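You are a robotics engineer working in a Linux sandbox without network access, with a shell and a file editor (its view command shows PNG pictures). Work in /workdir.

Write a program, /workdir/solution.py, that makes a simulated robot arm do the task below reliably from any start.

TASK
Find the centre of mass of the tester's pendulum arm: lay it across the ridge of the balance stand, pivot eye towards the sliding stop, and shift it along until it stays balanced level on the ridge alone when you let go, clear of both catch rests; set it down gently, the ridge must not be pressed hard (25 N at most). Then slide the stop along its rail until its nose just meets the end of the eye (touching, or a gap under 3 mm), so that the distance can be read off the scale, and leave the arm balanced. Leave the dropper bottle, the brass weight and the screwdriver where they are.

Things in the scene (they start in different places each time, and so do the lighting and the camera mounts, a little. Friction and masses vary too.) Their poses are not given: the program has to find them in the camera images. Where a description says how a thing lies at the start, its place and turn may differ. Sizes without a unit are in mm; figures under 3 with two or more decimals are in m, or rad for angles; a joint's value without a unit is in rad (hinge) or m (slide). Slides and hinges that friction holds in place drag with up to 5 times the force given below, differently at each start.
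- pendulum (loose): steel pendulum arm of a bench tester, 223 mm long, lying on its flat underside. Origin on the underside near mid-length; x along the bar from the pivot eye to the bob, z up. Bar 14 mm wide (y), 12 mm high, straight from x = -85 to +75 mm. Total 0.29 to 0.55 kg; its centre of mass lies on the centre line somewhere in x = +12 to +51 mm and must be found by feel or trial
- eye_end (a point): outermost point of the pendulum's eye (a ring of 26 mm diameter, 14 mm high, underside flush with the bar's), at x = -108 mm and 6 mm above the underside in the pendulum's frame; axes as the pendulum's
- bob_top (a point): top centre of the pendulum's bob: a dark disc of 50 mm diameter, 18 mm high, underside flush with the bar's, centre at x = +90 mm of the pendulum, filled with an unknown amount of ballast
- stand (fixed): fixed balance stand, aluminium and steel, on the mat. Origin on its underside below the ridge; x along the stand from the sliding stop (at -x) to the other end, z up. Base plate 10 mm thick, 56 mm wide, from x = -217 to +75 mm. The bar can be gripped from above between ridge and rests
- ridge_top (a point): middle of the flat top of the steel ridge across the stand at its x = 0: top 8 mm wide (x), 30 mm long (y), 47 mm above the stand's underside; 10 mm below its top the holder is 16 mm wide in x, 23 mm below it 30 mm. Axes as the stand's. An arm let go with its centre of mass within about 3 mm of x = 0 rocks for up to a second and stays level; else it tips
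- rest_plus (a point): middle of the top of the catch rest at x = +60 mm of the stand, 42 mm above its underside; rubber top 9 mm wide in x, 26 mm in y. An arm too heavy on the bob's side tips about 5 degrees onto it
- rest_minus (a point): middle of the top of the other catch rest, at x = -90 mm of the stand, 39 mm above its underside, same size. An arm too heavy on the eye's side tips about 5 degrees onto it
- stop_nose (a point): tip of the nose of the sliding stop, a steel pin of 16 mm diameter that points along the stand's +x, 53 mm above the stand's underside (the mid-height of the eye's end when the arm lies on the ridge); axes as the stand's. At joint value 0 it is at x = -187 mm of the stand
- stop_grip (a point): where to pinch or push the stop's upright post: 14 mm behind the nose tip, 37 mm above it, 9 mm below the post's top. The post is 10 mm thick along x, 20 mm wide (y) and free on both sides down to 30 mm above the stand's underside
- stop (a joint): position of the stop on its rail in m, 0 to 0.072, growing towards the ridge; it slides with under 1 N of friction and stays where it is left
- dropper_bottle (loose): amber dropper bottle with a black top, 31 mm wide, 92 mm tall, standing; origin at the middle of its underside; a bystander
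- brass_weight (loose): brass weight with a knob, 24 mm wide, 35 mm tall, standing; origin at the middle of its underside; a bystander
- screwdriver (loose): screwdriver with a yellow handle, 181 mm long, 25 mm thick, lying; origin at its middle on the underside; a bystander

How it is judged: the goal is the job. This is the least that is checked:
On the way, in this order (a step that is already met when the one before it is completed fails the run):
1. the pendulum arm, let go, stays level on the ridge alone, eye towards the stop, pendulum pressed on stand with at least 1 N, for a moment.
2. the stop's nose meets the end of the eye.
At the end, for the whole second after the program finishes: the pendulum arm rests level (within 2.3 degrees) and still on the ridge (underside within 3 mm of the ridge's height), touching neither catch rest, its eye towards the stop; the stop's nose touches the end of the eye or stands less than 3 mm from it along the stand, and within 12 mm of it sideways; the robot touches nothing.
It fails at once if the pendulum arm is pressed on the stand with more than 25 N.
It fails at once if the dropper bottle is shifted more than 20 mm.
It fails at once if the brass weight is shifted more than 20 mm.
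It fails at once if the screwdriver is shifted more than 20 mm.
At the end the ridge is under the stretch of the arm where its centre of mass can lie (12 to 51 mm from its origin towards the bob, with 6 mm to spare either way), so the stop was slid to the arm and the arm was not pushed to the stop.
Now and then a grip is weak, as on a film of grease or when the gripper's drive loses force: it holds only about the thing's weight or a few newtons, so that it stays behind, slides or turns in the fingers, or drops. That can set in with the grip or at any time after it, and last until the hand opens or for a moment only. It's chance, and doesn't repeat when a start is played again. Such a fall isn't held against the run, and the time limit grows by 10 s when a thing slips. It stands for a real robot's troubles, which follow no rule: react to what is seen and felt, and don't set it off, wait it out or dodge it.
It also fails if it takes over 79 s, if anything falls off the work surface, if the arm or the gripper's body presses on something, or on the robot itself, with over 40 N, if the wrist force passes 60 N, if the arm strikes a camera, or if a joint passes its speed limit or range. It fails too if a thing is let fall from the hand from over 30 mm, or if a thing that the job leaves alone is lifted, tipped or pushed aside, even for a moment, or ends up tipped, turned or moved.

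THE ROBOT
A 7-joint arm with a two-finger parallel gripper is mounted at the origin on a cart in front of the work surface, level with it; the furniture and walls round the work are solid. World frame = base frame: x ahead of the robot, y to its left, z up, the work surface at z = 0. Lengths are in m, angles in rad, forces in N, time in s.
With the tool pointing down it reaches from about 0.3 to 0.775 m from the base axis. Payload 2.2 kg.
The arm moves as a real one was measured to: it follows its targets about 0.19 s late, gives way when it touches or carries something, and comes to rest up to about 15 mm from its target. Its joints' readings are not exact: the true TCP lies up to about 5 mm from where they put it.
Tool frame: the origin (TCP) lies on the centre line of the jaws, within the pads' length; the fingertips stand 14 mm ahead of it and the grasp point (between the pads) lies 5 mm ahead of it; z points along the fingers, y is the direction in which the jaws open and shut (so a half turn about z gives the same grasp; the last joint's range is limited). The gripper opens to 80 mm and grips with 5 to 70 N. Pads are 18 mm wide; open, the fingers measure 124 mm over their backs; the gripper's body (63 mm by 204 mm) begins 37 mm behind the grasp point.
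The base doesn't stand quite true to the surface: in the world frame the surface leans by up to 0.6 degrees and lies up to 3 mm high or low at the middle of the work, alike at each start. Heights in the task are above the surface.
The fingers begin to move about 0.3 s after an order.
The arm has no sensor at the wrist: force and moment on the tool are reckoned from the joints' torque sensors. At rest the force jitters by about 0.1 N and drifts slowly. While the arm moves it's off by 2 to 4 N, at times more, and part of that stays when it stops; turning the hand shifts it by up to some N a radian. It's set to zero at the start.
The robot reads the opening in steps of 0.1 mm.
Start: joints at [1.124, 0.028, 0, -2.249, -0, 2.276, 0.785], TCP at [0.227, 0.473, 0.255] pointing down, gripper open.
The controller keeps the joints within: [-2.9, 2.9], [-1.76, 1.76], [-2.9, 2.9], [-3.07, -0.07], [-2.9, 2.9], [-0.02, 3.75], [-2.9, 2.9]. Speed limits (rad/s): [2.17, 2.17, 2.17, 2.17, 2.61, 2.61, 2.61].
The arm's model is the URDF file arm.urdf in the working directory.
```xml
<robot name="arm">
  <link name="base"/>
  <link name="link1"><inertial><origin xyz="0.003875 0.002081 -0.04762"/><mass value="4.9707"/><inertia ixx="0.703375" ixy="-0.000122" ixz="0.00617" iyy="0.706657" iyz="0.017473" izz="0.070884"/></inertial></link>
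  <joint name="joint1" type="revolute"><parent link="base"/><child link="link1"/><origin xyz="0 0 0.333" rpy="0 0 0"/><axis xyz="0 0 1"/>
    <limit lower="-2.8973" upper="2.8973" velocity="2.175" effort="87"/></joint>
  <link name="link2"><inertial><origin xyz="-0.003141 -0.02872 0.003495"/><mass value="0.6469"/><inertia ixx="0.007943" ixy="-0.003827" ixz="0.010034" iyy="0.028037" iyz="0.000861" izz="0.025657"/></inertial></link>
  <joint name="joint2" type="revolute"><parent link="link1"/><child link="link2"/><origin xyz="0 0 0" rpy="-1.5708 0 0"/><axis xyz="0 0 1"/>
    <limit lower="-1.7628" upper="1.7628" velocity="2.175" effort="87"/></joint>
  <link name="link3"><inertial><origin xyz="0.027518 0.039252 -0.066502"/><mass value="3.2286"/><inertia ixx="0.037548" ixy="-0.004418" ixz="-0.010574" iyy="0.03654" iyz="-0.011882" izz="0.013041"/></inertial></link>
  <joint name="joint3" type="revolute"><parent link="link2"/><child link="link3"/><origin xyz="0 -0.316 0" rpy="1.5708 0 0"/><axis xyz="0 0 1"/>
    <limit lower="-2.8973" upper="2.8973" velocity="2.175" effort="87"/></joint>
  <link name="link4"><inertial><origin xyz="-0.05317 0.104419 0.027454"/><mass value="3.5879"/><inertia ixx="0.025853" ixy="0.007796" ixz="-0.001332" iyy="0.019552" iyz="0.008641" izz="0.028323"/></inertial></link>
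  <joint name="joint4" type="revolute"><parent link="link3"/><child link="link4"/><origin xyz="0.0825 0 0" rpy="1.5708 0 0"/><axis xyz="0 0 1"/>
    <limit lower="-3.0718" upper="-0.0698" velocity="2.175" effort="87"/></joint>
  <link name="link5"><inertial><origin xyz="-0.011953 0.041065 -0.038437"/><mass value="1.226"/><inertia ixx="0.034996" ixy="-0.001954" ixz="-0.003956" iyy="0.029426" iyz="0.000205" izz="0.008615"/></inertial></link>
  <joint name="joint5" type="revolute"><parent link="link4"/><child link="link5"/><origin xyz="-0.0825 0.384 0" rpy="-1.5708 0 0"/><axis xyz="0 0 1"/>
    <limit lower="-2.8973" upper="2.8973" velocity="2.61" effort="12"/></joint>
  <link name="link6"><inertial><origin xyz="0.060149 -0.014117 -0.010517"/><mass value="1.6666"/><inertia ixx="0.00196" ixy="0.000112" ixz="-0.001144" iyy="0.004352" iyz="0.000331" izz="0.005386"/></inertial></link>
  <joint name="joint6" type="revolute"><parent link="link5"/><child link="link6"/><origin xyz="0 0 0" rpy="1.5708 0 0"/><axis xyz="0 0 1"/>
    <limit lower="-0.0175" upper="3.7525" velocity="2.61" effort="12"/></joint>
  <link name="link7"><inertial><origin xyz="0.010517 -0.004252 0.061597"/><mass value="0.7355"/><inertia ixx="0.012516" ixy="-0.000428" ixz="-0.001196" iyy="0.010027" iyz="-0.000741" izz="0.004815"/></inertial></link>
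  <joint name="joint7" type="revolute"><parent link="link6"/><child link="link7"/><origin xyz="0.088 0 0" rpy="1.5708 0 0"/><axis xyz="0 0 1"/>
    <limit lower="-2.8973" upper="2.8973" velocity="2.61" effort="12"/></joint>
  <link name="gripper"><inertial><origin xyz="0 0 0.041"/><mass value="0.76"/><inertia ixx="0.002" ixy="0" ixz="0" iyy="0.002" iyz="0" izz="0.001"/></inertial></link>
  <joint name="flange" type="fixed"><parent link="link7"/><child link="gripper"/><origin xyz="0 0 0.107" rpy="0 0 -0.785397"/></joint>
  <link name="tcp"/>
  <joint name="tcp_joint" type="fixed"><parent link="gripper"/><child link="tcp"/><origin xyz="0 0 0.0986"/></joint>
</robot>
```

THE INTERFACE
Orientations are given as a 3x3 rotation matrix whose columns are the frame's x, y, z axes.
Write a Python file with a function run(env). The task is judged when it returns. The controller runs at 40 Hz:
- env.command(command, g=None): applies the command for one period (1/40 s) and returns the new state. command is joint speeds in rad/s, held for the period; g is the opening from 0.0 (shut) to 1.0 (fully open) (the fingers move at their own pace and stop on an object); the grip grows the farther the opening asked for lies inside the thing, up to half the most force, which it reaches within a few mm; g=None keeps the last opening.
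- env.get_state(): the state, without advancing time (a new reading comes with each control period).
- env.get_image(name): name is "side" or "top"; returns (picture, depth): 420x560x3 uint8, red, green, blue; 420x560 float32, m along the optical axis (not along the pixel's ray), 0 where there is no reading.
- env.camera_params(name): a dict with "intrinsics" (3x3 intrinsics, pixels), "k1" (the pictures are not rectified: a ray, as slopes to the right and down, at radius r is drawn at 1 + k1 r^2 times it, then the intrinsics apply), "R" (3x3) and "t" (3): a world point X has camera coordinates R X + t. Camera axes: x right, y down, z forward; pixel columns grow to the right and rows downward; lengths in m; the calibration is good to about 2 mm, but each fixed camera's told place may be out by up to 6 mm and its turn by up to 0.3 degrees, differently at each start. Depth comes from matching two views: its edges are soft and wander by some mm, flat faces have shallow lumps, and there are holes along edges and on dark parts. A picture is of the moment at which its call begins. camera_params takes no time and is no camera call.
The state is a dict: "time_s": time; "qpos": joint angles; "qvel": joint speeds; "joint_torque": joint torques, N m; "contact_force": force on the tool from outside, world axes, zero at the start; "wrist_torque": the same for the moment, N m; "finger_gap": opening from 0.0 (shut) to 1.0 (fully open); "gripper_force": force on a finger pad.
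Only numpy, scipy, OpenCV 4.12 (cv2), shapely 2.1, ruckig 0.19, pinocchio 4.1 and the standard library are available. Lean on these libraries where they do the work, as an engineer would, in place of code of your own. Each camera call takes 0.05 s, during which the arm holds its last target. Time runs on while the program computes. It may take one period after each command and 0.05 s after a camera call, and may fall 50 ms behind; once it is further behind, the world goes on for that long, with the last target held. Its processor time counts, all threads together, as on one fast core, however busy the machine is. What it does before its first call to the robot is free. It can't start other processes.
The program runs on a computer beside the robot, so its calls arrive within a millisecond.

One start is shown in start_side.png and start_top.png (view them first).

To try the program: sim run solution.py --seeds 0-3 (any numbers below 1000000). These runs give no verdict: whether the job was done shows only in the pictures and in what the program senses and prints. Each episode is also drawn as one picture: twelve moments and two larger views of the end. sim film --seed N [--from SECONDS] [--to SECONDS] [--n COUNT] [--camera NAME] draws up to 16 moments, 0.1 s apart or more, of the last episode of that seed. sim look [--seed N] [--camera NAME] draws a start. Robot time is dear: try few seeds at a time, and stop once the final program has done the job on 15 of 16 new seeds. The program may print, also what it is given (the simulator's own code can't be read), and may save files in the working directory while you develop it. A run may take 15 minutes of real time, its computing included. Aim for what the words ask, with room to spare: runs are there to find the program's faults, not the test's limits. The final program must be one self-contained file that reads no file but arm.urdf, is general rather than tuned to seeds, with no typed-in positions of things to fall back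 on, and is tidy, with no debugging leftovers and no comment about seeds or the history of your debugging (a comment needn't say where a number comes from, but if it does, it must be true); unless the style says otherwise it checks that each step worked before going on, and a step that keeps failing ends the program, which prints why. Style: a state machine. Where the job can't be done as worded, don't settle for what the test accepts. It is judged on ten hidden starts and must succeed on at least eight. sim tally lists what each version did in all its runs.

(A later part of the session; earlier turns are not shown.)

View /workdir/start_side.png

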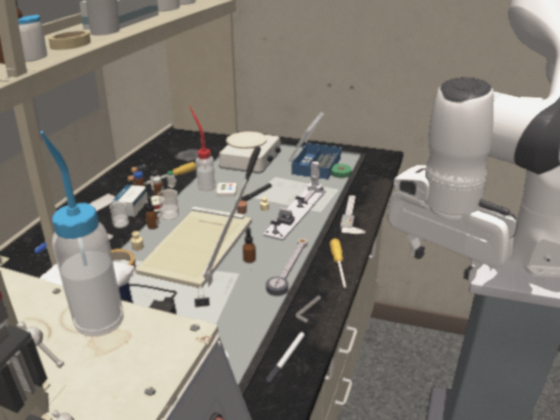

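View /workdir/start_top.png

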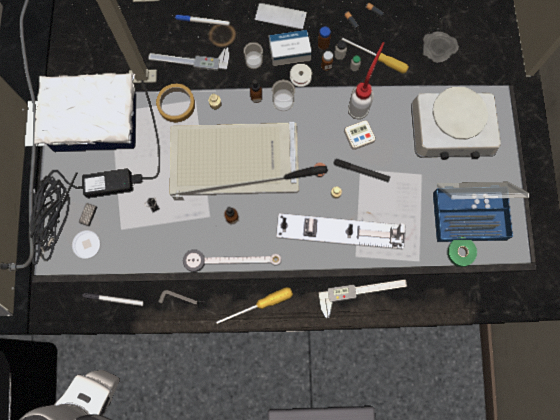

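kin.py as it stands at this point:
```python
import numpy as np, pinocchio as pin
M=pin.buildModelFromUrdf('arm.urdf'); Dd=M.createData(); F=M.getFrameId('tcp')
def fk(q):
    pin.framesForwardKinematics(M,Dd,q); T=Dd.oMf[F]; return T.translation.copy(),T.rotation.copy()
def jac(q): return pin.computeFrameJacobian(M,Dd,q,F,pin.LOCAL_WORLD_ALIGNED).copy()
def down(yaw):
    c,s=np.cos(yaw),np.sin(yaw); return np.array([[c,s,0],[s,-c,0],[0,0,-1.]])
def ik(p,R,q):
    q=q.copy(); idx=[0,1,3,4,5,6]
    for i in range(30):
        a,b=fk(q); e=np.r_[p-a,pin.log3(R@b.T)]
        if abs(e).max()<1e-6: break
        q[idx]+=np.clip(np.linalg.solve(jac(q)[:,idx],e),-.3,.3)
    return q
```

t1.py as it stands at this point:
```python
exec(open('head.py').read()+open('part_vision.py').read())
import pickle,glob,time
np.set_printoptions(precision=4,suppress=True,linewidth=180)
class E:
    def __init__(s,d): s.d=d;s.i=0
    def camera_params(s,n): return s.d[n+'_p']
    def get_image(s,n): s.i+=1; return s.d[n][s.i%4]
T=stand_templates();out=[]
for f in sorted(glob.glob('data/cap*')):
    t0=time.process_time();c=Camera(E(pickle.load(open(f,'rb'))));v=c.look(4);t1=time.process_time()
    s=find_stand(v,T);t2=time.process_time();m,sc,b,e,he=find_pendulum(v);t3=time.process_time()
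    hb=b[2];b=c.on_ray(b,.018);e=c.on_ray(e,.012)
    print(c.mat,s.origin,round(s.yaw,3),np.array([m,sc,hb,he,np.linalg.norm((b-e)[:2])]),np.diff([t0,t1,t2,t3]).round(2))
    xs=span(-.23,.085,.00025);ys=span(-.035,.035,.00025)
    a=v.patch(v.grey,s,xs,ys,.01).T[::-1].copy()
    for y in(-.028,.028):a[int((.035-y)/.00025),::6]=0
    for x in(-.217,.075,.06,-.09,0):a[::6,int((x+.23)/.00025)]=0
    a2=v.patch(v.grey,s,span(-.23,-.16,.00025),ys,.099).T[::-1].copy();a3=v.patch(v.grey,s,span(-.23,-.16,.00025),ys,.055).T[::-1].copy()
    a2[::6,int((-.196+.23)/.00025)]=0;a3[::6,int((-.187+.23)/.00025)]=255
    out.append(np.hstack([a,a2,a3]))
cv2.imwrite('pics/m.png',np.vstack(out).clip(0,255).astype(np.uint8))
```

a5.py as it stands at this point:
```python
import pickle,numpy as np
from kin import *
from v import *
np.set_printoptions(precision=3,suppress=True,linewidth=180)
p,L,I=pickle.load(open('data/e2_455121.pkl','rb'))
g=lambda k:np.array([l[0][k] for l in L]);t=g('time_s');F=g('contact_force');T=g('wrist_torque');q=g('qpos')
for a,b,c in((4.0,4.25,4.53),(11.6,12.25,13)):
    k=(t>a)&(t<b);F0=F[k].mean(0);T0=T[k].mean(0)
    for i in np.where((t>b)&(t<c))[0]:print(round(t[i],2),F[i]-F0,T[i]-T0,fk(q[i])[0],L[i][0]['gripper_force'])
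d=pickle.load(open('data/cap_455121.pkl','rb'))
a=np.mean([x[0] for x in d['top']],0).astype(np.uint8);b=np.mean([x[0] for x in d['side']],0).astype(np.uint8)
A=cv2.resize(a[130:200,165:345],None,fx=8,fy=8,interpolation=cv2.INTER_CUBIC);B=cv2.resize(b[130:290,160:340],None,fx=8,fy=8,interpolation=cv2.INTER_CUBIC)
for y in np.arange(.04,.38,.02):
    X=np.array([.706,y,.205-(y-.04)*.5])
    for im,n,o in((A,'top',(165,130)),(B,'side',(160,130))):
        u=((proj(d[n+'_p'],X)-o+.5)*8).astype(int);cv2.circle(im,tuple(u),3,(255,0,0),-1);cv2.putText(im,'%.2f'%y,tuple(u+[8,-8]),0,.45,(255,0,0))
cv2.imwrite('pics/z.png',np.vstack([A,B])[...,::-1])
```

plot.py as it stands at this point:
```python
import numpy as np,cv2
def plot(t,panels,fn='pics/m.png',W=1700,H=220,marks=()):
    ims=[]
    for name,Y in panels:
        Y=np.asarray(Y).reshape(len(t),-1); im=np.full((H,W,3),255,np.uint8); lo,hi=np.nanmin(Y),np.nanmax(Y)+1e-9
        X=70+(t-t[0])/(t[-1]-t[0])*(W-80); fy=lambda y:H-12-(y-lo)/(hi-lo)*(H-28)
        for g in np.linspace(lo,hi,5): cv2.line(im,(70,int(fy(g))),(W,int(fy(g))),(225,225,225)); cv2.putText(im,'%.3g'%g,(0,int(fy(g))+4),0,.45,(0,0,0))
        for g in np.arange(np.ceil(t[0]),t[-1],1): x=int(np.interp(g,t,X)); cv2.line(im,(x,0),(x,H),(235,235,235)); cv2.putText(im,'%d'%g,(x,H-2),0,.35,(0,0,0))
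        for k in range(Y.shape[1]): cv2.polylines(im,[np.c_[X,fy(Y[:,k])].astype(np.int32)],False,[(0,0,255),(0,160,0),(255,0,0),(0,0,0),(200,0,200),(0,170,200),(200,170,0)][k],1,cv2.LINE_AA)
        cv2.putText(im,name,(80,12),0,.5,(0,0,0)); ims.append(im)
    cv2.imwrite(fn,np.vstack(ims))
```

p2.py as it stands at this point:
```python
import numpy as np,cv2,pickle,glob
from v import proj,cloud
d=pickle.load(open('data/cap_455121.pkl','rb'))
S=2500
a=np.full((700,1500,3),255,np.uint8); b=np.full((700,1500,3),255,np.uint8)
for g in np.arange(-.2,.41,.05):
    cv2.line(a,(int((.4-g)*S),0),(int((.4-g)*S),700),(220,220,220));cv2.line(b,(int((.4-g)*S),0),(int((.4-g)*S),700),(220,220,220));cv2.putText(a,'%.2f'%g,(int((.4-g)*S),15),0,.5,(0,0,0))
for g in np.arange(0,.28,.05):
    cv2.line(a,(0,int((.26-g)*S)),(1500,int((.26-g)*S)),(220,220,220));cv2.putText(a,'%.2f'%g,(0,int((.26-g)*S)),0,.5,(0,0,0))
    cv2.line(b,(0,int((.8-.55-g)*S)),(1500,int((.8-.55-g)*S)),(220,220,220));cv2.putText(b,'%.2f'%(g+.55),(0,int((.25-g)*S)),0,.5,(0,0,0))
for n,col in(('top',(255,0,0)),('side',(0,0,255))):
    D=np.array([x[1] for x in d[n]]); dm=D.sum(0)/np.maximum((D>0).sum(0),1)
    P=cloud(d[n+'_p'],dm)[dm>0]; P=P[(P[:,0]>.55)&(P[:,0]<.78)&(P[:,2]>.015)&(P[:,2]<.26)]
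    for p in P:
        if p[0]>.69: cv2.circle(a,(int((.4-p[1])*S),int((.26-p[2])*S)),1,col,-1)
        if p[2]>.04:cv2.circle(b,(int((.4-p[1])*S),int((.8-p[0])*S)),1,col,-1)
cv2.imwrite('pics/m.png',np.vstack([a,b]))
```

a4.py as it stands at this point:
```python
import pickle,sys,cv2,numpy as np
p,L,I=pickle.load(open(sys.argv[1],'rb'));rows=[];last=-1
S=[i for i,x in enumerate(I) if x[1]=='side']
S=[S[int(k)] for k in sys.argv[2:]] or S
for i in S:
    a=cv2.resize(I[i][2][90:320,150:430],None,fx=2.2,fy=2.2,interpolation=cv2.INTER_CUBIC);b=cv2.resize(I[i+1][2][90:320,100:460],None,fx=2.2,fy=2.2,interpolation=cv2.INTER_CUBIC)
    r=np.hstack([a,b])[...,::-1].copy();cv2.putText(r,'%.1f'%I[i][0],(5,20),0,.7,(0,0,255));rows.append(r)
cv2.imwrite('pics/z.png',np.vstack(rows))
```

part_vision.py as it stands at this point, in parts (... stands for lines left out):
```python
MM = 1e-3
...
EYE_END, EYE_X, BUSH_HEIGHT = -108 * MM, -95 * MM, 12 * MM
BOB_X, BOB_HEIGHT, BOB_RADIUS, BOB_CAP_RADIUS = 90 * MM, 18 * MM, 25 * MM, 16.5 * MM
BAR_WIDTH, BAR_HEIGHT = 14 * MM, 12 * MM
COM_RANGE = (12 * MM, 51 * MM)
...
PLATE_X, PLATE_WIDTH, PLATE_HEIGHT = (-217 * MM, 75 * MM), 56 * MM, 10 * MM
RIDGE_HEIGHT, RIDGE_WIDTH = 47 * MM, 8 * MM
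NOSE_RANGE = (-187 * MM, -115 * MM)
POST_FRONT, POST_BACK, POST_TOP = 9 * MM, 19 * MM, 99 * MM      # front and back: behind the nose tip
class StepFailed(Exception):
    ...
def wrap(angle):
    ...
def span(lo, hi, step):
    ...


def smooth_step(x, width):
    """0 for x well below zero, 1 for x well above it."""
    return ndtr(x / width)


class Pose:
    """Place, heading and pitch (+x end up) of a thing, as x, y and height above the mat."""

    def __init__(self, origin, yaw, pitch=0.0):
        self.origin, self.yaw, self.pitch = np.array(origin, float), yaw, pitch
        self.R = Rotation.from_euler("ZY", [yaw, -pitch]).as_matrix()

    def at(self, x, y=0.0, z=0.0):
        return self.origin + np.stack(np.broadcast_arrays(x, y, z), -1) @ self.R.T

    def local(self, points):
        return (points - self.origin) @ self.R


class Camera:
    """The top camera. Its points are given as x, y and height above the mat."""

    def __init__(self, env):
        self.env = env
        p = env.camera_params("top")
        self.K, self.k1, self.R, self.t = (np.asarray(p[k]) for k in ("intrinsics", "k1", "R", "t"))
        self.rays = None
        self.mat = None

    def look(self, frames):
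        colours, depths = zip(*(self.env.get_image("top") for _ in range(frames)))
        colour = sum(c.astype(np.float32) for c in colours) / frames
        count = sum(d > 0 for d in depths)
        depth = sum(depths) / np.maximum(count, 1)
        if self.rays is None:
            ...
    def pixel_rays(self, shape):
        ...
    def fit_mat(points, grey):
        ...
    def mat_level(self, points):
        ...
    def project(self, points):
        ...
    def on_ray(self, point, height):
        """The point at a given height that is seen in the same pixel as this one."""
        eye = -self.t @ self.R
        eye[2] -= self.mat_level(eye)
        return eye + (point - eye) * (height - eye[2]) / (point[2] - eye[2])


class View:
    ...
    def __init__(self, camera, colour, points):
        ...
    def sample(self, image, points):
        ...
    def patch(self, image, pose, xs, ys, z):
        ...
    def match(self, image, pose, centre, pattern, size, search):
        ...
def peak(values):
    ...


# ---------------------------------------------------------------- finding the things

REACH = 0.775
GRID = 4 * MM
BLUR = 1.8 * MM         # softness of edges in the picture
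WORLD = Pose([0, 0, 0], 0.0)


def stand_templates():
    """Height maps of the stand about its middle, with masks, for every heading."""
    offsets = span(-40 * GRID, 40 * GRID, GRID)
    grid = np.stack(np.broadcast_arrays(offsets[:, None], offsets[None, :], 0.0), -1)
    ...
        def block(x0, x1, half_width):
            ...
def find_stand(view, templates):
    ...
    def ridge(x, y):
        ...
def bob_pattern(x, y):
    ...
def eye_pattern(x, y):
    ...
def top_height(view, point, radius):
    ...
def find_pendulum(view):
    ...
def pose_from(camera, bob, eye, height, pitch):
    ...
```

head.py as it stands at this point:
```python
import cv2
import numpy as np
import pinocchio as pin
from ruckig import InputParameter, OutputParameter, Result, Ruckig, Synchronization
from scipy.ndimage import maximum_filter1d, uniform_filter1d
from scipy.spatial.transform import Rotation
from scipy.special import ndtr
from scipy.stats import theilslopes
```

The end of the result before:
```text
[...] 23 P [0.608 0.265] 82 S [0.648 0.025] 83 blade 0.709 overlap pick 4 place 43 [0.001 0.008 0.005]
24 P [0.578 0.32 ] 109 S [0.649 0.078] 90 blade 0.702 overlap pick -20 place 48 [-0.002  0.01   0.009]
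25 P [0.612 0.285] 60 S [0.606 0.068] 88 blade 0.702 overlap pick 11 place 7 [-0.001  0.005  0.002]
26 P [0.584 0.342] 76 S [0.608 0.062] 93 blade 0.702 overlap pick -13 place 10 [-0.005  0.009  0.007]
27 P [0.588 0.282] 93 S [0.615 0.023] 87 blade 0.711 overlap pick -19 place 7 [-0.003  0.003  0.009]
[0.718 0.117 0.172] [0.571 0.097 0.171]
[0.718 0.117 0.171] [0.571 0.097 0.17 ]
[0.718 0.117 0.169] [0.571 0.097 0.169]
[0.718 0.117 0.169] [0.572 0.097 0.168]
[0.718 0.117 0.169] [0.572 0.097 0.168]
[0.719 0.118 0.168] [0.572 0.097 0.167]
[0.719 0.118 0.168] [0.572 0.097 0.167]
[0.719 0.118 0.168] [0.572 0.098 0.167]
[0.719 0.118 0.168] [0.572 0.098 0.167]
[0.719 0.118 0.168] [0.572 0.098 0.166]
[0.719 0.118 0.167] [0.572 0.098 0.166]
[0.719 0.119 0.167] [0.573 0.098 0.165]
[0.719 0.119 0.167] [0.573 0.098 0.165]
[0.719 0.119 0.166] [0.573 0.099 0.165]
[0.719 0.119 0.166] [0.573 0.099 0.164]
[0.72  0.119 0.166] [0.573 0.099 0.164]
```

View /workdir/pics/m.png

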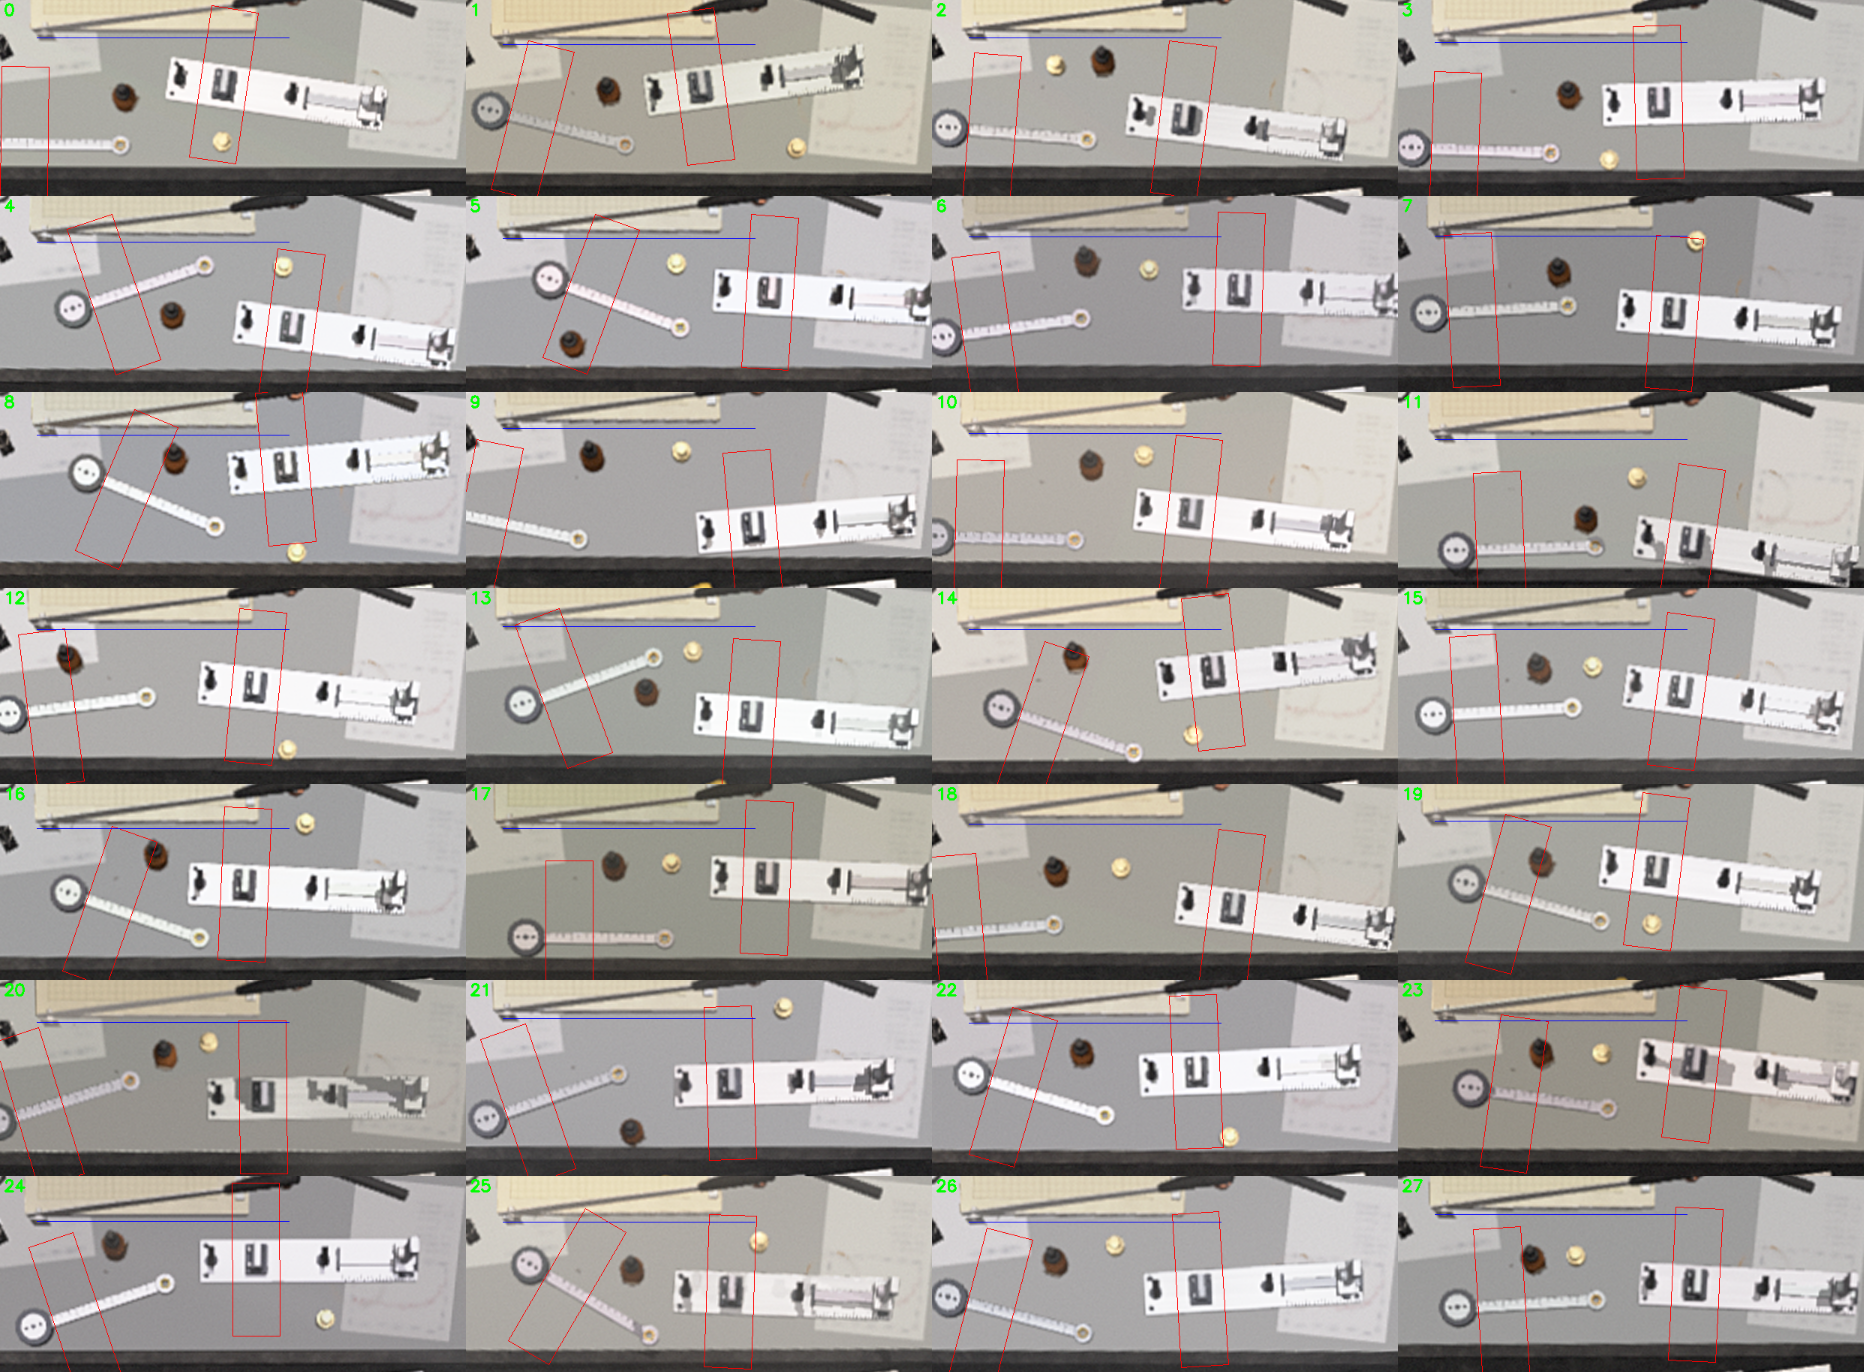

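```bash
cd /workdir; cat > t3.py <<'E'
exec(open('head.py').read()+open('part_vision.py').read())
import pickle
np.set_printoptions(precision=3,suppress=True,linewidth=180)
class E:
    def __init__(s,d): s.d=d;s.i=0
    def camera_params(s,n): return s.d[n+'_p']
    def get_image(s,n): s.i+=1; return s.d[n][s.i%4]
T=stand_templates()
def obstacles(v,P,s):
    h=cv2.GaussianBlur(v.height,(0,0),.8);h=h+2.0*(h-cv2.GaussianBlur(h,(0,0),1.7))
    top=cv2.dilate(h,np.ones((5,5)))
    k=(h>.022)&(h<.3)&(v.height>.015)&(v.points[...,0]>.45)&(v.points[...,0]<.85)&(abs(v.points[...,1]-.1)<.5)
    p=v.points[k].astype(float);hh=h[k];c=v.camera;eye=-c.t@c.R
    p=eye+(p-eye)*((hh-eye[2])/(p[:,2]-eye[2]))[:,None]
    l=P.local(p);k=~((abs(l[:,1])<.032)&(abs(l[:,0])<.125)&(l[:,2]<.03))
    l=s.local(p);k&=~((abs(l[:,1])<.036)&(l[:,0]>-.16)&(l[:,0]<.08))
    p=p[k];out=[p]
    for d in np.arange(.012,.2,.012):q=p[p[:,2]-d>.01]-[0,0,d];out.append(q)
    o=np.vstack(out);_,i=np.unique(np.floor(o/.005).astype(int),axis=0,return_index=True);return o[i],p
def clear(o,pos,R,gap):
    l=(o-pos)@R;l=l[(abs(l[:,0])<.1)&(abs(l[:,1])<.16)];l[:,1]=abs(l[:,1]);d=.05
    if len(l)==0:return d
    for lo,hi in(([-.01,gap/2,0],[.01,gap/2+.012,.018]),([-.011,gap/2,.018],[.011,gap/2+.022,.046]),([-.0315,0,.046],[.0315,.102,.112]),([-.03,0,.112],[.03,.088,.15]),([-.043,0,.112],[.043,.043,.3])):
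        e=np.maximum(lo-l,l-hi);d=min(d,(np.linalg.norm(np.maximum(e,0),axis=1)+np.minimum(e.max(1),0)).min())
    return d
fam={'bar0':[(x,0,p,.0025,.034) for x in(.015,.03,.045) for p in(-15,0,15)],
'bar':[(x,0,p,.0025,.034) for x in(-.015,0,.015,.03,.045) for p in(-30,-15,0,15,30,38)],
'bob':[(.09,a,p,.0025,.068) for a in(-45,-30,-15,0,15,30,45) for p in(-30,-15,0,15,30)],
'ledge':[(.09,a,p,.013,.064) for a in(75,90,105) for p in(-20,-10,0,10,20)]}
for l in open('seeds.txt'):
    k,f=l.split();d=pickle.load(open(f,'rb'));c=Camera(E(d));v=c.look(4)
    s=find_stand(v,T);b,e=find_pendulum(v);P=pose_from(c,b,e,0,0);o,p=obstacles(v,P,s);line=k.rjust(2)
    if k in('1','5'):
        for y in(.1,.13,.16,.2,.25,.3,.35):
            q=p[(abs(p[:,1]-y)<.004)&(abs(p[:,0]-.72)<.04)];print(y,q[q[:,2].argmax()],q[:,0].min().round(3),end=';')
        q=p[(p[:,0]<.68)&(p[:,1]>.15)&(p[:,1]<.36)];print('bottle',q[q[:,2].argmax()],len(o))
    for n,G in fam.items():
        r=[]
        for x,a,pi,z,gap in G:
            z+=.009*abs(np.sin(np.radians(pi)))
            r.append([clear(o,F.at(x,0,z),Pose([0,0,0],F.yaw+np.radians(a),np.radians(pi)).R,gap) for F in[P]+[Pose(s.at(-t,0,.047),s.yaw) for t in(.0315,.016,.047)]])
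        r=np.array(r)*1e3;i=r[:,:2].min(1).argmax()
        line+=' | %s both %3.0f %-16s pk %3.0f re %3.0f'%(n,r[i,:2].min(),G[i][:3],r[:,0].max(),r[:,1:].min(1).max()) if 0 else ' | %s both %3.0f %-17s pk %3.0f re %3.0f'%(n,r[i,:2].min(),str(G[i][:3]),r[:,0].max(),r[:,1:].min(1).max())
    print(line)
E
python t3.py
```

```text
 0 | bar0 both -29 (0.03, 0, -15)    pk  46 re -30 | bar both -22 (-0.015, 0, 38)   pk  50 re -30 | bob both  -8 (0.09, -45, 30)   pk  50 re  -9 | ledge both  11 (0.09, 90, 0)     pk  50 re  11
0.1 [0.699 0.097 0.196] 0.694;0.13 [0.7   0.129 0.16 ] 0.7;0.16 [0.701 0.163 0.144] 0.701;0.2 [0.7   0.196 0.134] 0.7;0.25 [0.702 0.248 0.096] 0.702;0.3 [0.706 0.296 0.077] 0.704;0.35 [0.705 0.348 0.052] 0.703;bottle [0.629 0.225 0.115] 21663
 1 | bar0 both -28 (0.045, 0, -15)   pk   6 re -31 | bar both -28 (0.045, 0, -15)   pk   7 re -30 | bob both  -8 (0.09, 45, -15)   pk  43 re -17 | ledge both   1 (0.09, 105, -20)  pk  50 re  -0
 2 | bar0 both  -6 (0.045, 0, -15)   pk  24 re  -7 | bar both  -1 (-0.015, 0, 30)   pk  26 re   1 | bob both  23 (0.09, -45, 30)   pk  50 re  16 | ledge both  50 (0.09, 105, -20)  pk  50 re  48
 3 | bar0 both -29 (0.045, 0, -15)   pk  37 re -30 | bar both  -5 (-0.015, 0, 30)   pk  42 re -10 | bob both  -5 (0.09, -45, 30)   pk  50 re  -5 | ledge both   8 (0.09, 105, -20)  pk  50 re   5
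 4 | bar0 both -16 (0.045, 0, -15)   pk -16 re   1 | bar both -10 (0.045, 0, -30)   pk  -9 re  30 | bob both  18 (0.09, 45, -15)   pk  42 re  23 | ledge both  11 (0.09, 75, 10)    pk  21 re   7
0.1 [0.7   0.098 0.185] 0.698;0.13 [0.699 0.129 0.163] 0.699;0.16 [0.697 0.157 0.161] 0.697;0.2 [0.701 0.198 0.136] 0.701;0.25 [0.708 0.247 0.096] 0.707;0.3 [0.706 0.299 0.075] 0.705;0.35 [0.706 0.346 0.049] 0.699;bottle [0.558 0.272 0.107] 21820
 5 | bar0 both -16 (0.015, 0, 15)    pk -16 re  -3 | bar both  -6 (-0.015, 0, 30)   pk  -6 re  37 | bob both  -6 (0.09, -45, 15)   pk  -1 re  -3 | ledge both  18 (0.09, 90, -10)   pk  28 re  31
 6 | bar0 both  12 (0.015, 0, 15)    pk  24 re  -2 | bar both  16 (-0.015, 0, 0)    pk  31 re  29 | bob both   7 (0.09, -45, 30)   pk  50 re  -1 | ledge both  31 (0.09, 90, -20)   pk  50 re  24
 7 | bar0 both  -5 (0.015, 0, 15)    pk  -1 re -16 | bar both  -5 (0.015, 0, 15)    pk   6 re  14 | bob both   8 (0.09, -45, 30)   pk  50 re   8 | ledge both  44 (0.09, 105, -20)  pk  50 re  40
 8 | bar0 both -30 (0.015, 0, 0)     pk -18 re -31 | bar both   1 (-0.015, 0, 38)   pk   1 re   7 | bob both -12 (0.09, 45, -30)   pk  -1 re -18 | ledge both   6 (0.09, 90, -20)   pk  25 re   6
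 9 | bar0 both  11 (0.045, 0, -15)   pk  25 re  10 | bar both  19 (-0.015, 0, 15)   pk  32 re  25 | bob both  50 (0.09, 45, -30)   pk  50 re  50 | ledge both  50 (0.09, 75, -20)   pk  50 re  50
10 | bar0 both  -7 (0.045, 0, -15)   pk  38 re  -9 | bar both   3 (-0.015, 0, 30)   pk  39 re   5 | bob both  19 (0.09, -45, 30)   pk  50 re  19 | ledge both  43 (0.09, 105, -20)  pk  50 re  39
11 | bar0 both  25 (0.015, 0, 15)    pk  45 re  13 | bar both  29 (0, 0, 0)         pk  45 re  42 | bob both  40 (0.09, -45, 30)   pk  50 re  36 | ledge both  15 (0.09, 105, -20)  pk  50 re  12
12 | bar0 both -30 (0.03, 0, 0)      pk  12 re -30 | bar both  -8 (-0.015, 0, 30)   pk  24 re  -3 | bob both  -5 (0.09, 45, -30)   pk  50 re  -7 | ledge both  34 (0.09, 90, -20)   pk  50 re  44
13 | bar0 both  -6 (0.045, 0, -15)   pk  -6 re   3 | bar both   3 (0.045, 0, -30)   pk   3 re  31 | bob both  13 (0.09, 30, -15)   pk  50 re  29 | ledge both  28 (0.09, 105, -20)  pk  50 re  25
14 | bar0 both -19 (0.015, 0, 15)    pk   1 re -29 | bar both  23 (-0.015, 0, 38)   pk  27 re  11 | bob both  -6 (0.09, 45, -30)   pk  18 re  -6 | ledge both  24 (0.09, 75, -20)   pk  50 re  18
15 | bar0 both  -2 (0.015, 0, 15)    pk   8 re -12 | bar both  -2 (0, 0, 0)         pk   8 re  25 | bob both   9 (0.09, -45, 30)   pk  50 re  -1 | ledge both  30 (0.09, 105, -20)  pk  50 re  19
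16 | bar0 both -27 (0.045, 0, -15)   pk  -5 re -30 | bar both -10 (-0.015, 0, 38)   pk   5 re -21 | bob both  -5 (0.09, -45, 30)   pk  11 re  -5 | ledge both  23 (0.09, 105, -20)  pk  50 re  12
17 | bar0 both  -7 (0.03, 0, 15)     pk  43 re  -7 | bar both  -7 (0.03, 0, 15)     pk  44 re  33 | bob both   6 (0.09, -45, 30)   pk  50 re  -3 | ledge both  34 (0.09, 90, -20)   pk  50 re  25
18 | bar0 both  30 (0.015, 0, 15)    pk  46 re  16 | bar both  36 (-0.015, 0, 0)    pk  50 re  44 | bob both  47 (0.09, -45, 30)   pk  50 re  36 | ledge both  50 (0.09, 75, -20)   pk  50 re  50
19 | bar0 both -29 (0.045, 0, -15)   pk -11 re -30 | bar both   6 (-0.015, 0, 38)   pk   6 re   6 | bob both -13 (0.09, -45, 30)   pk  16 re -13 | ledge both   3 (0.09, 105, -20)  pk  44 re   4
20 | bar0 both  -9 (0.045, 0, -15)   pk  40 re -12 | bar both  -9 (0.045, 0, -15)   pk  50 re  -5 | bob both  14 (0.09, -45, 30)   pk  50 re   7 | ledge both  43 (0.09, 105, -20)  pk  50 re  43
21 | bar0 both -24 (0.015, 0, 15)    pk  19 re -28 | bar both  -9 (0.015, 0, 38)    pk  28 re  -1 | bob both  19 (0.09, 45, -30)   pk  50 re  11 | ledge both  40 (0.09, 75, -10)   pk  50 re  36
22 | bar0 both -30 (0.015, 0, -15)   pk  -6 re -31 | bar both -22 (-0.015, 0, 38)   pk  -6 re -12 | bob both  -5 (0.09, 45, -15)   pk  29 re -12 | ledge both  10 (0.09, 105, -20)  pk  50 re  10
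23 | bar0 both -21 (0.045, 0, 15)    pk  -5 re -11 | bar both   2 (-0.015, 0, 30)   pk   2 re  30 | bob both -12 (0.09, -45, 30)   pk  31 re -14 | ledge both  20 (0.09, 90, -20)   pk  50 re  16
24 | bar0 both -30 (0.045, 0, 15)    pk  26 re -31 | bar both -23 (-0.015, 0, 38)   pk  30 re  -7 | bob both -15 (0.09, 45, -30)   pk  50 re -15 | ledge both  22 (0.09, 90, -20)   pk  50 re  13
25 | bar0 both -21 (0.03, 0, -15)    pk  -5 re -22 | bar both -15 (-0.015, 0, 38)   pk  -5 re  -0 | bob both   2 (0.09, -45, 30)   pk  13 re  -0 | ledge both  20 (0.09, 105, -20)  pk  26 re  16
26 | bar0 both -19 (0.045, 0, -15)   pk  11 re -22 | bar both -16 (-0.015, 0, 0)    pk  12 re  -1 | bob both  13 (0.09, 45, -30)   pk  50 re   6 | ledge both  37 (0.09, 90, -20)   pk  50 re  30
27 | bar0 both -13 (0.045, 0, 15)    pk  18 re  -3 | bar both  -7 (-0.015, 0, 30)   pk  18 re  26 | bob both  10 (0.09, 45, -30)   pk  50 re   9 | ledge both  44 (0.09, 75, -20)   pk  50 re  44
```

```bash
cd /workdir; cat > t4.py <<'E'
exec(open('head.py').read()+open('part_vision.py').read())
import pickle
from kin import fk
np.set_printoptions(precision=4,suppress=True,linewidth=180)
p,L,I=pickle.load(open('data/e2_455121.pkl','rb'));I=[x for x in I if x[1]=='top']
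class E:
    i=-1
    def camera_params(s,n): return p[n]
    def get_image(s,n): s.i+=1; return I[s.i][2:]
e=E();c=Camera(e);c.look(4);out=[]
for k in range(3):
    v=c.look(3);t=I[e.i][0];q=[l for l in L if l[0]['time_s']<=t][-1][0]['qpos'];a,R=fk(q);a[2]-=c.mat_level(a)
    w=a-R[:,2]*.29;h=top_height(v,w,.015);print(a,h-a[2]);w=a-R[:,2]*(h-a[2])
    xs=span(-.07,.07,.0003);A=v.patch(v.grey,Pose(w,0),xs,xs,0);B=(v.patch(v.height,Pose(w,0),xs,xs,0)-h+.03)/.04*255;A[::8,233]=255;A[233,::8]=255
    out.append(np.vstack([A,B]))
    for r in(.03,.033,.036,.039):
        f,s=v.match(v.grey,Pose(w,0),(0,0,0),lambda x,y:smooth_step(np.hypot(x,y)-r,BLUR)*np.where(np.hypot(x,y)<r+.006,1,.5),(.042,.042),(.02,.02));print(r,f-w,s)
    if k==0:
        f,s=v.match(v.yellow,Pose(a*[1,1,0],1.3248),(-.1265,0,.012),eye_pattern,(.011,.011),(.015,.015));print('eye',Pose(a,1.3248).local(f),s)
cv2.imwrite('pics/m.png',np.hstack(out).clip(0,255).astype(np.uint8))
d=pickle.load(open('data/cap_455121.pkl','rb'));im=np.mean([x[0] for x in d['side']],0).astype(np.uint8)[...,::-1]
cv2.imwrite('pics/z.png',np.hstack([cv2.resize(im[170:290,380:520],None,fx=7,fy=7,interpolation=2),cv2.resize(im[215:275,215:275],None,fx=14,fy=14,interpolation=2)]))
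E
python t4.py
```

View /workdir/pics/m.png

View /workdir/pics/z.png

```text
[0.5995 0.3309 0.0183] 0.28034877003428826
0.03 [-0.0039  0.003   0.    ] 0.5710157
0.033 [-0.0039  0.0046  0.    ] 0.72891146
0.036 [-0.002   0.0069  0.    ] 0.6999473
0.039 [0.0003 0.0095 0.    ] 0.6705647
eye [-0.1266  0.0067 -0.0063] 0.7577401
[0.5986 0.3303 0.1354] 0.2804583905666975
0.03 [-0.0034  0.0025  0.    ] 0.5786315
0.033 [-0.0041  0.0037  0.    ] 0.7302252
0.036 [-0.0073  0.0048  0.    ] 0.6633615
0.039 [-0.0097  0.0028  0.    ] 0.59082675
[0.644  0.107  0.1363] 0.2781701923213876
0.03 [-0.0043  0.005   0.    ] 0.6269481
0.033 [-0.0043  0.0054  0.    ] 0.80138075
0.036 [-0.0059  0.0081  0.    ] 0.7137418
0.039 [-0.0091  0.0102  0.    ] 0.6074881
```

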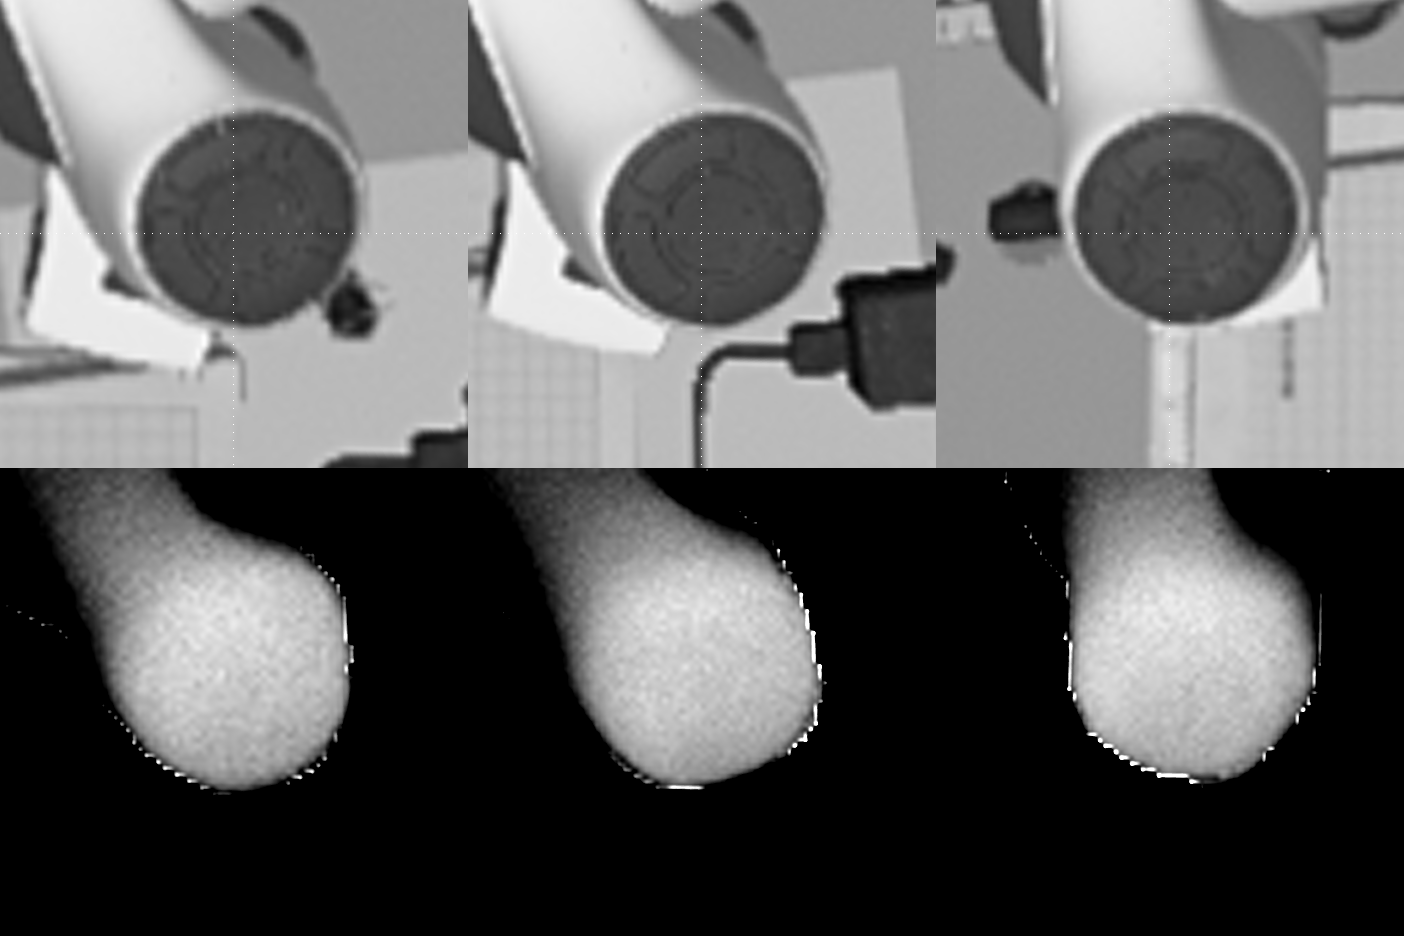

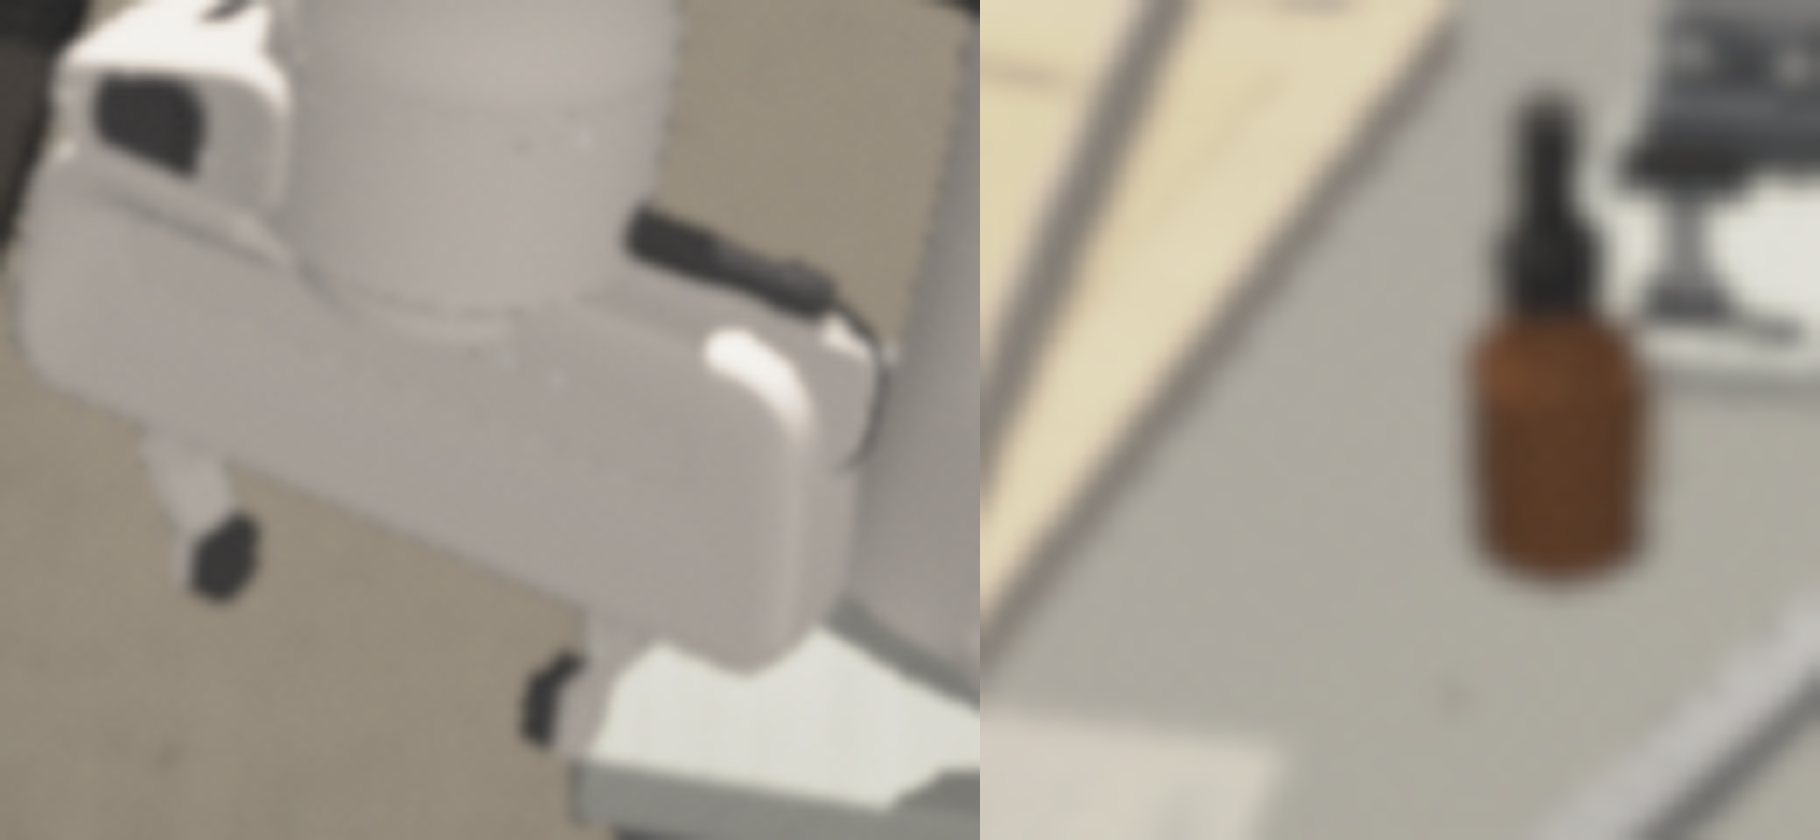

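```bash
cd /workdir; python - <<'E'
s=open('part_vision.py').read()
a=s.index("class Pose:");b=s.index("    def at(self")
s=s[:a]+'''class Pose:
    """Place (x, y, height above the mat), heading, pitch (+x end up) and roll of a thing."""

    def __init__(self, origin, yaw, pitch=0.0, roll=0.0):
        self.origin, self.yaw, self.pitch, self.roll = np.array(origin, float), yaw, pitch, roll
        self.R = Rotation.from_euler("ZYX", [yaw, -pitch, roll]).as_matrix()

    @classmethod
    def of(cls, origin, R):
        yaw, dip, roll = Rotation.from_matrix(R).as_euler("ZYX")
        return cls(origin, yaw, -dip, roll)

    def __mul__(self, other):
        return Pose.of(self.at(*other.origin), self.R @ other.R)

    def placed(self, x=None, y=None, z=None):
        """The same attitude, with some coordinates of the origin replaced."""
        origin = [old if new is None else new for old, new in zip(self.origin, (x, y, z))]
        return Pose(origin, self.yaw, self.pitch, self.roll)

    def raised(self, by):
        return self.placed(z=self.origin[2] + by)

'''+s[b:]
s+='''

def find_nose(view, stand):
    """The x of the stop's nose tip along the stand, from the front edge of the post's light top."""
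    xs, ys = span(NOSE_RANGE[0] - 0.03, NOSE_RANGE[1] + 0.01, 0.5 * MM), span(-7 * MM, 7 * MM, MM)
    heights = uniform_filter1d(view.patch(view.height, stand, xs, ys, POST_TOP).mean(1), 21)
    if not 0.7 * POST_TOP < heights.max() < 1.2 * POST_TOP:
        raise StepFailed("the stop's post is not in sight")
    front = xs[heights.argmax()] + (POST_BACK - POST_FRONT) / 2
    xs = front + span(-6 * MM, 5 * MM, 0.25 * MM)
    fall = -gaussian_filter1d(view.patch(view.grey, stand, xs, ys, POST_TOP).mean(1), 3, order=1)
    return xs[0] + 0.25 * MM * peak(fall) + POST_FRONT


def find_wrist_cap(view, expected):
    """Centre of the dark cap on the robot's wrist, near where the joint readings put it."""
    def disc(x, y):
        r = np.hypot(x, y)
        return smooth_step(r - CAP_RADIUS, BLUR) - 0.3 * smooth_step(r - CAP_RADIUS - 6 * MM, BLUR)

    height = top_height(view, expected, 15 * MM)
    centre, score = view.match(view.grey, Pose([*expected[:2], height], 0.0), (0, 0, 0), disc,
                               (38 * MM, 38 * MM), (22 * MM, 22 * MM))
    if score < 0.6 or abs(height - expected[2]) > 0.02:
        raise StepFailed("the wrist is not seen where it should be")
    return np.array([*centre[:2], top_height(view, centre, 15 * MM)])


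def find_obstacles(view, pendulum):
    """Points on the tops of all that stands on the bench, but for the pendulum.
    The depth image flattens thin things, so their heights are restored from its curvature."""
    soft = cv2.GaussianBlur(view.height, (0, 0), 1.2)
    xx, yy, xy = (cv2.Sobel(soft, cv2.CV_32F, *order, scale=0.25) for order in ((2, 0), (0, 2), (1, 1)))
    crest = np.maximum(np.hypot((xx - yy) / 2, xy) - (xx + yy) / 2, 0)
    chosen = (soft > 0.02) & (soft < 0.25) & (np.hypot(view.points[..., 0], view.points[..., 1]) < REACH + 0.15)
    points = view.camera.on_ray(view.points[chosen], (soft + SHARPEN * crest)[chosen])
    x, y, z = pendulum.local(points).T
    return points[(abs(x) > 0.125) | (abs(y) > BOB_RADIUS + 5 * MM) | (z > BOB_HEIGHT + 0.012)]
'''
s=s.replace("        return eye + (point - eye) * (height - eye[2]) / (point[2] - eye[2])","        return eye + (point - eye) * ((height - eye[2]) / (point[..., 2] - eye[2]))[..., None]")
s=s.replace("WORLD = Pose","SHARPEN = 3.0\nCAP_RADIUS = 33 * MM\nWORLD = Pose")
open('part_vision.py','w').write(s)
s=open('head.py').read().replace("import maximum_filter1d","import gaussian_filter1d, maximum_filter1d");open('head.py','w').write(s)
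E
cat > t5.py <<'E'
exec(open('head.py').read()+open('part_vision.py').read())
import pickle
np.set_printoptions(precision=3,suppress=True,linewidth=220)
class E:
    def __init__(s,d): s.d=d;s.i=0
    def camera_params(s,n): return s.d[n+'_p']
    def get_image(s,n): s.i+=1; return s.d[n][s.i%4]
T=stand_templates();out=[]
for l in open('seeds.txt'):
    k,f=l.split();d=pickle.load(open(f,'rb'));c=Camera(E(d));v=c.look(4)
    s=find_stand(v,T);b,e=find_pendulum(v);P=pose_from(c,b,e,0,0);p=find_obstacles(v,P)
    bl=[]
    for y in(.06,.13,.16,.2,.25,.3):
        q=p[(abs(p[:,1]-y)<.004)&(abs(p[:,0]-.715)<.025)];bl.append(q[q[:,2].argmax(),2])
    q=p[(p[:,0]<.69)&(p[:,0]>.5)&(p[:,1]>.12)&(p[:,1]<.36)];t=q[q[:,2].argmax()];n=q[np.hypot(*(q-t)[:,:2].T)<.03];t=n[n[:,2]>.07].mean(0)
    w=[np.hypot(*(n-t)[n[:,2]>z,:2].T).max() for z in(.04,.06,.075)]
    print(k,'nose %.1f'%(find_nose(v,s)*1e3),np.array(bl),'bottle',s.local(t)[:2],P.local(t)[:2],n[:,2].max().round(3),np.array(w),len(p))
E
python t5.py
```

```text
0 nose -179.9 [0.243 0.145 0.141 0.122 0.102 0.077] bottle [0.127 0.041] [-0.102 -0.056] 0.093 [0.019 0.012 0.006] 17395
1 nose -184.4 [0.241 0.16  0.14  0.125 0.096 0.074] bottle [ 0.121 -0.004] [-0.061 -0.058] 0.1 [0.018 0.013 0.007] 15932
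2 nose -182.4 [0.25  0.152 0.129 0.124 0.098 0.073] bottle [ 0.117 -0.056] [-0.108 -0.097] 0.093 [0.02  0.013 0.007] 15656
3 nose -186.3 [0.23  0.135 0.133 0.124 0.096 0.07 ] bottle [ 0.12  -0.008] [-0.117 -0.071] 0.095 [0.018 0.012 0.009] 17079
4 nose -181.5 [0.222 0.145 0.133 0.118 0.098 0.072] bottle [0.159 0.009] [-0.032  0.055] 0.099 [0.018 0.012 0.006] 17676
5 nose -186.0 [0.235 0.154 0.149 0.132 0.092 0.073] bottle [0.254 0.089] [0.027 0.072] 0.091 [0.017 0.012 0.007] 15536
6 nose -178.2 [0.233 0.12  0.131 0.119 0.097 0.075] bottle [ 0.201 -0.021] [-0.116 -0.063] 0.096 [0.02  0.011 0.008] 16848
7 nose -184.7 [0.249 0.158 0.137 0.126 0.097 0.075] bottle [ 0.156 -0.037] [-0.088 -0.038] 0.097 [0.019 0.012 0.007] 16656
8 nose -178.6 [0.232 0.154 0.132 0.118 0.095 0.074] bottle [ 0.151 -0.016] [-0.011 -0.053] 0.095 [0.022 0.014 0.008] 16953
9 nose -179.7 [0.246 0.155 0.148 0.132 0.1   0.073] bottle [ 0.205 -0.105] [-0.095 -0.104] 0.1 [0.023 0.014 0.008] 16260
10 nose -182.6 [0.236 0.15  0.14  0.121 0.097 0.074] bottle [ 0.14  -0.042] [-0.115 -0.09 ] 0.096 [0.018 0.012 0.007] 16244
11 nose -186.1 [0.236 0.157 0.148 0.121 0.098 0.072] bottle [ 0.144 -0.007] [-0.084 -0.031] 0.094 [0.018 0.011 0.007] 18494
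12 nose -184.1 [0.225 0.128 0.141 0.119 0.099 0.071] bottle [ 0.245 -0.005] [-0.005 -0.053] 0.099 [0.023 0.015 0.01 ] 15826
13 nose -186.6 [0.239 0.164 0.145 0.122 0.094 0.072] bottle [ 0.144 -0.019] [-0.067  0.044] 0.094 [0.02  0.013 0.009] 17523
14 nose -180.8 [0.242 0.163 0.144 0.123 0.101 0.076] bottle [ 0.183 -0.032] [ 0.016 -0.087] 0.095 [0.02  0.013 0.01 ] 17895
15 nose -181.5 [0.258 0.158 0.145 0.136 0.102 0.073] bottle [0.189 0.   ] [-0.056 -0.047] 0.092 [0.021 0.011 0.008] 17004
16 nose -180.2 [0.235 0.156 0.145 0.122 0.094 0.07 ] bottle [ 0.12  -0.027] [-0.006 -0.078] 0.101 [0.022 0.014 0.008] 17919
17 nose -185.2 [0.246 0.144 0.141 0.129 0.099 0.077] bottle [ 0.203 -0.002] [-0.028 -0.089] 0.095 [0.02  0.014 0.009] 17628
18 nose -178.0 [0.235 0.152 0.134 0.127 0.109 0.078] bottle [ 0.238 -0.011] [-0.105 -0.06 ] 0.094 [0.02  0.013 0.01 ] 17267
19 nose -185.0 [0.245 0.143 0.139 0.123 0.098 0.079] bottle [0.153 0.014] [-0.002 -0.046] 0.093 [0.021 0.013 0.007] 14904
20 nose -183.6 [0.224 0.146 0.132 0.119 0.091 0.068] bottle [ 0.131 -0.052] [-0.148 -0.011] 0.093 [0.021 0.014 0.008] 16612
21 nose -182.8 [0.257 0.144 0.139 0.11  0.101 0.076] bottle [0.133 0.065] [-0.087  0.084] 0.094 [0.017 0.011 0.008] 15213
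22 nose -182.9 [0.227 0.151 0.127 0.118 0.095 0.074] bottle [ 0.152 -0.026] [-0.045 -0.064] 0.103 [0.02  0.012 0.007] 17110
23 nose -180.6 [0.244 0.147 0.144 0.115 0.098 0.071] bottle [0.204 0.017] [ 0.003 -0.051] 0.095 [0.021 0.014 0.009] 15081
24 nose -179.9 [0.228 0.171 0.135 0.121 0.103 0.076] bottle [ 0.188 -0.011] [-0.045 -0.06 ] 0.096 [0.024 0.014 0.011] 16978
25 nose -187.6 [0.216 0.155 0.139 0.123 0.094 0.072] bottle [ 0.133 -0.016] [-0.035 -0.055] 0.093 [0.02  0.012 0.008] 16840
26 nose -179.3 [0.234 0.15  0.139 0.129 0.098 0.075] bottle [ 0.189 -0.039] [-0.041 -0.073] 0.094 [0.022 0.015 0.008] 17654
27 nose -177.6 [0.231 0.147 0.142 0.116 0.094 0.066] bottle [ 0.219 -0.017] [-0.013 -0.051] 0.099 [0.023 0.013 0.01 ] 16296
```

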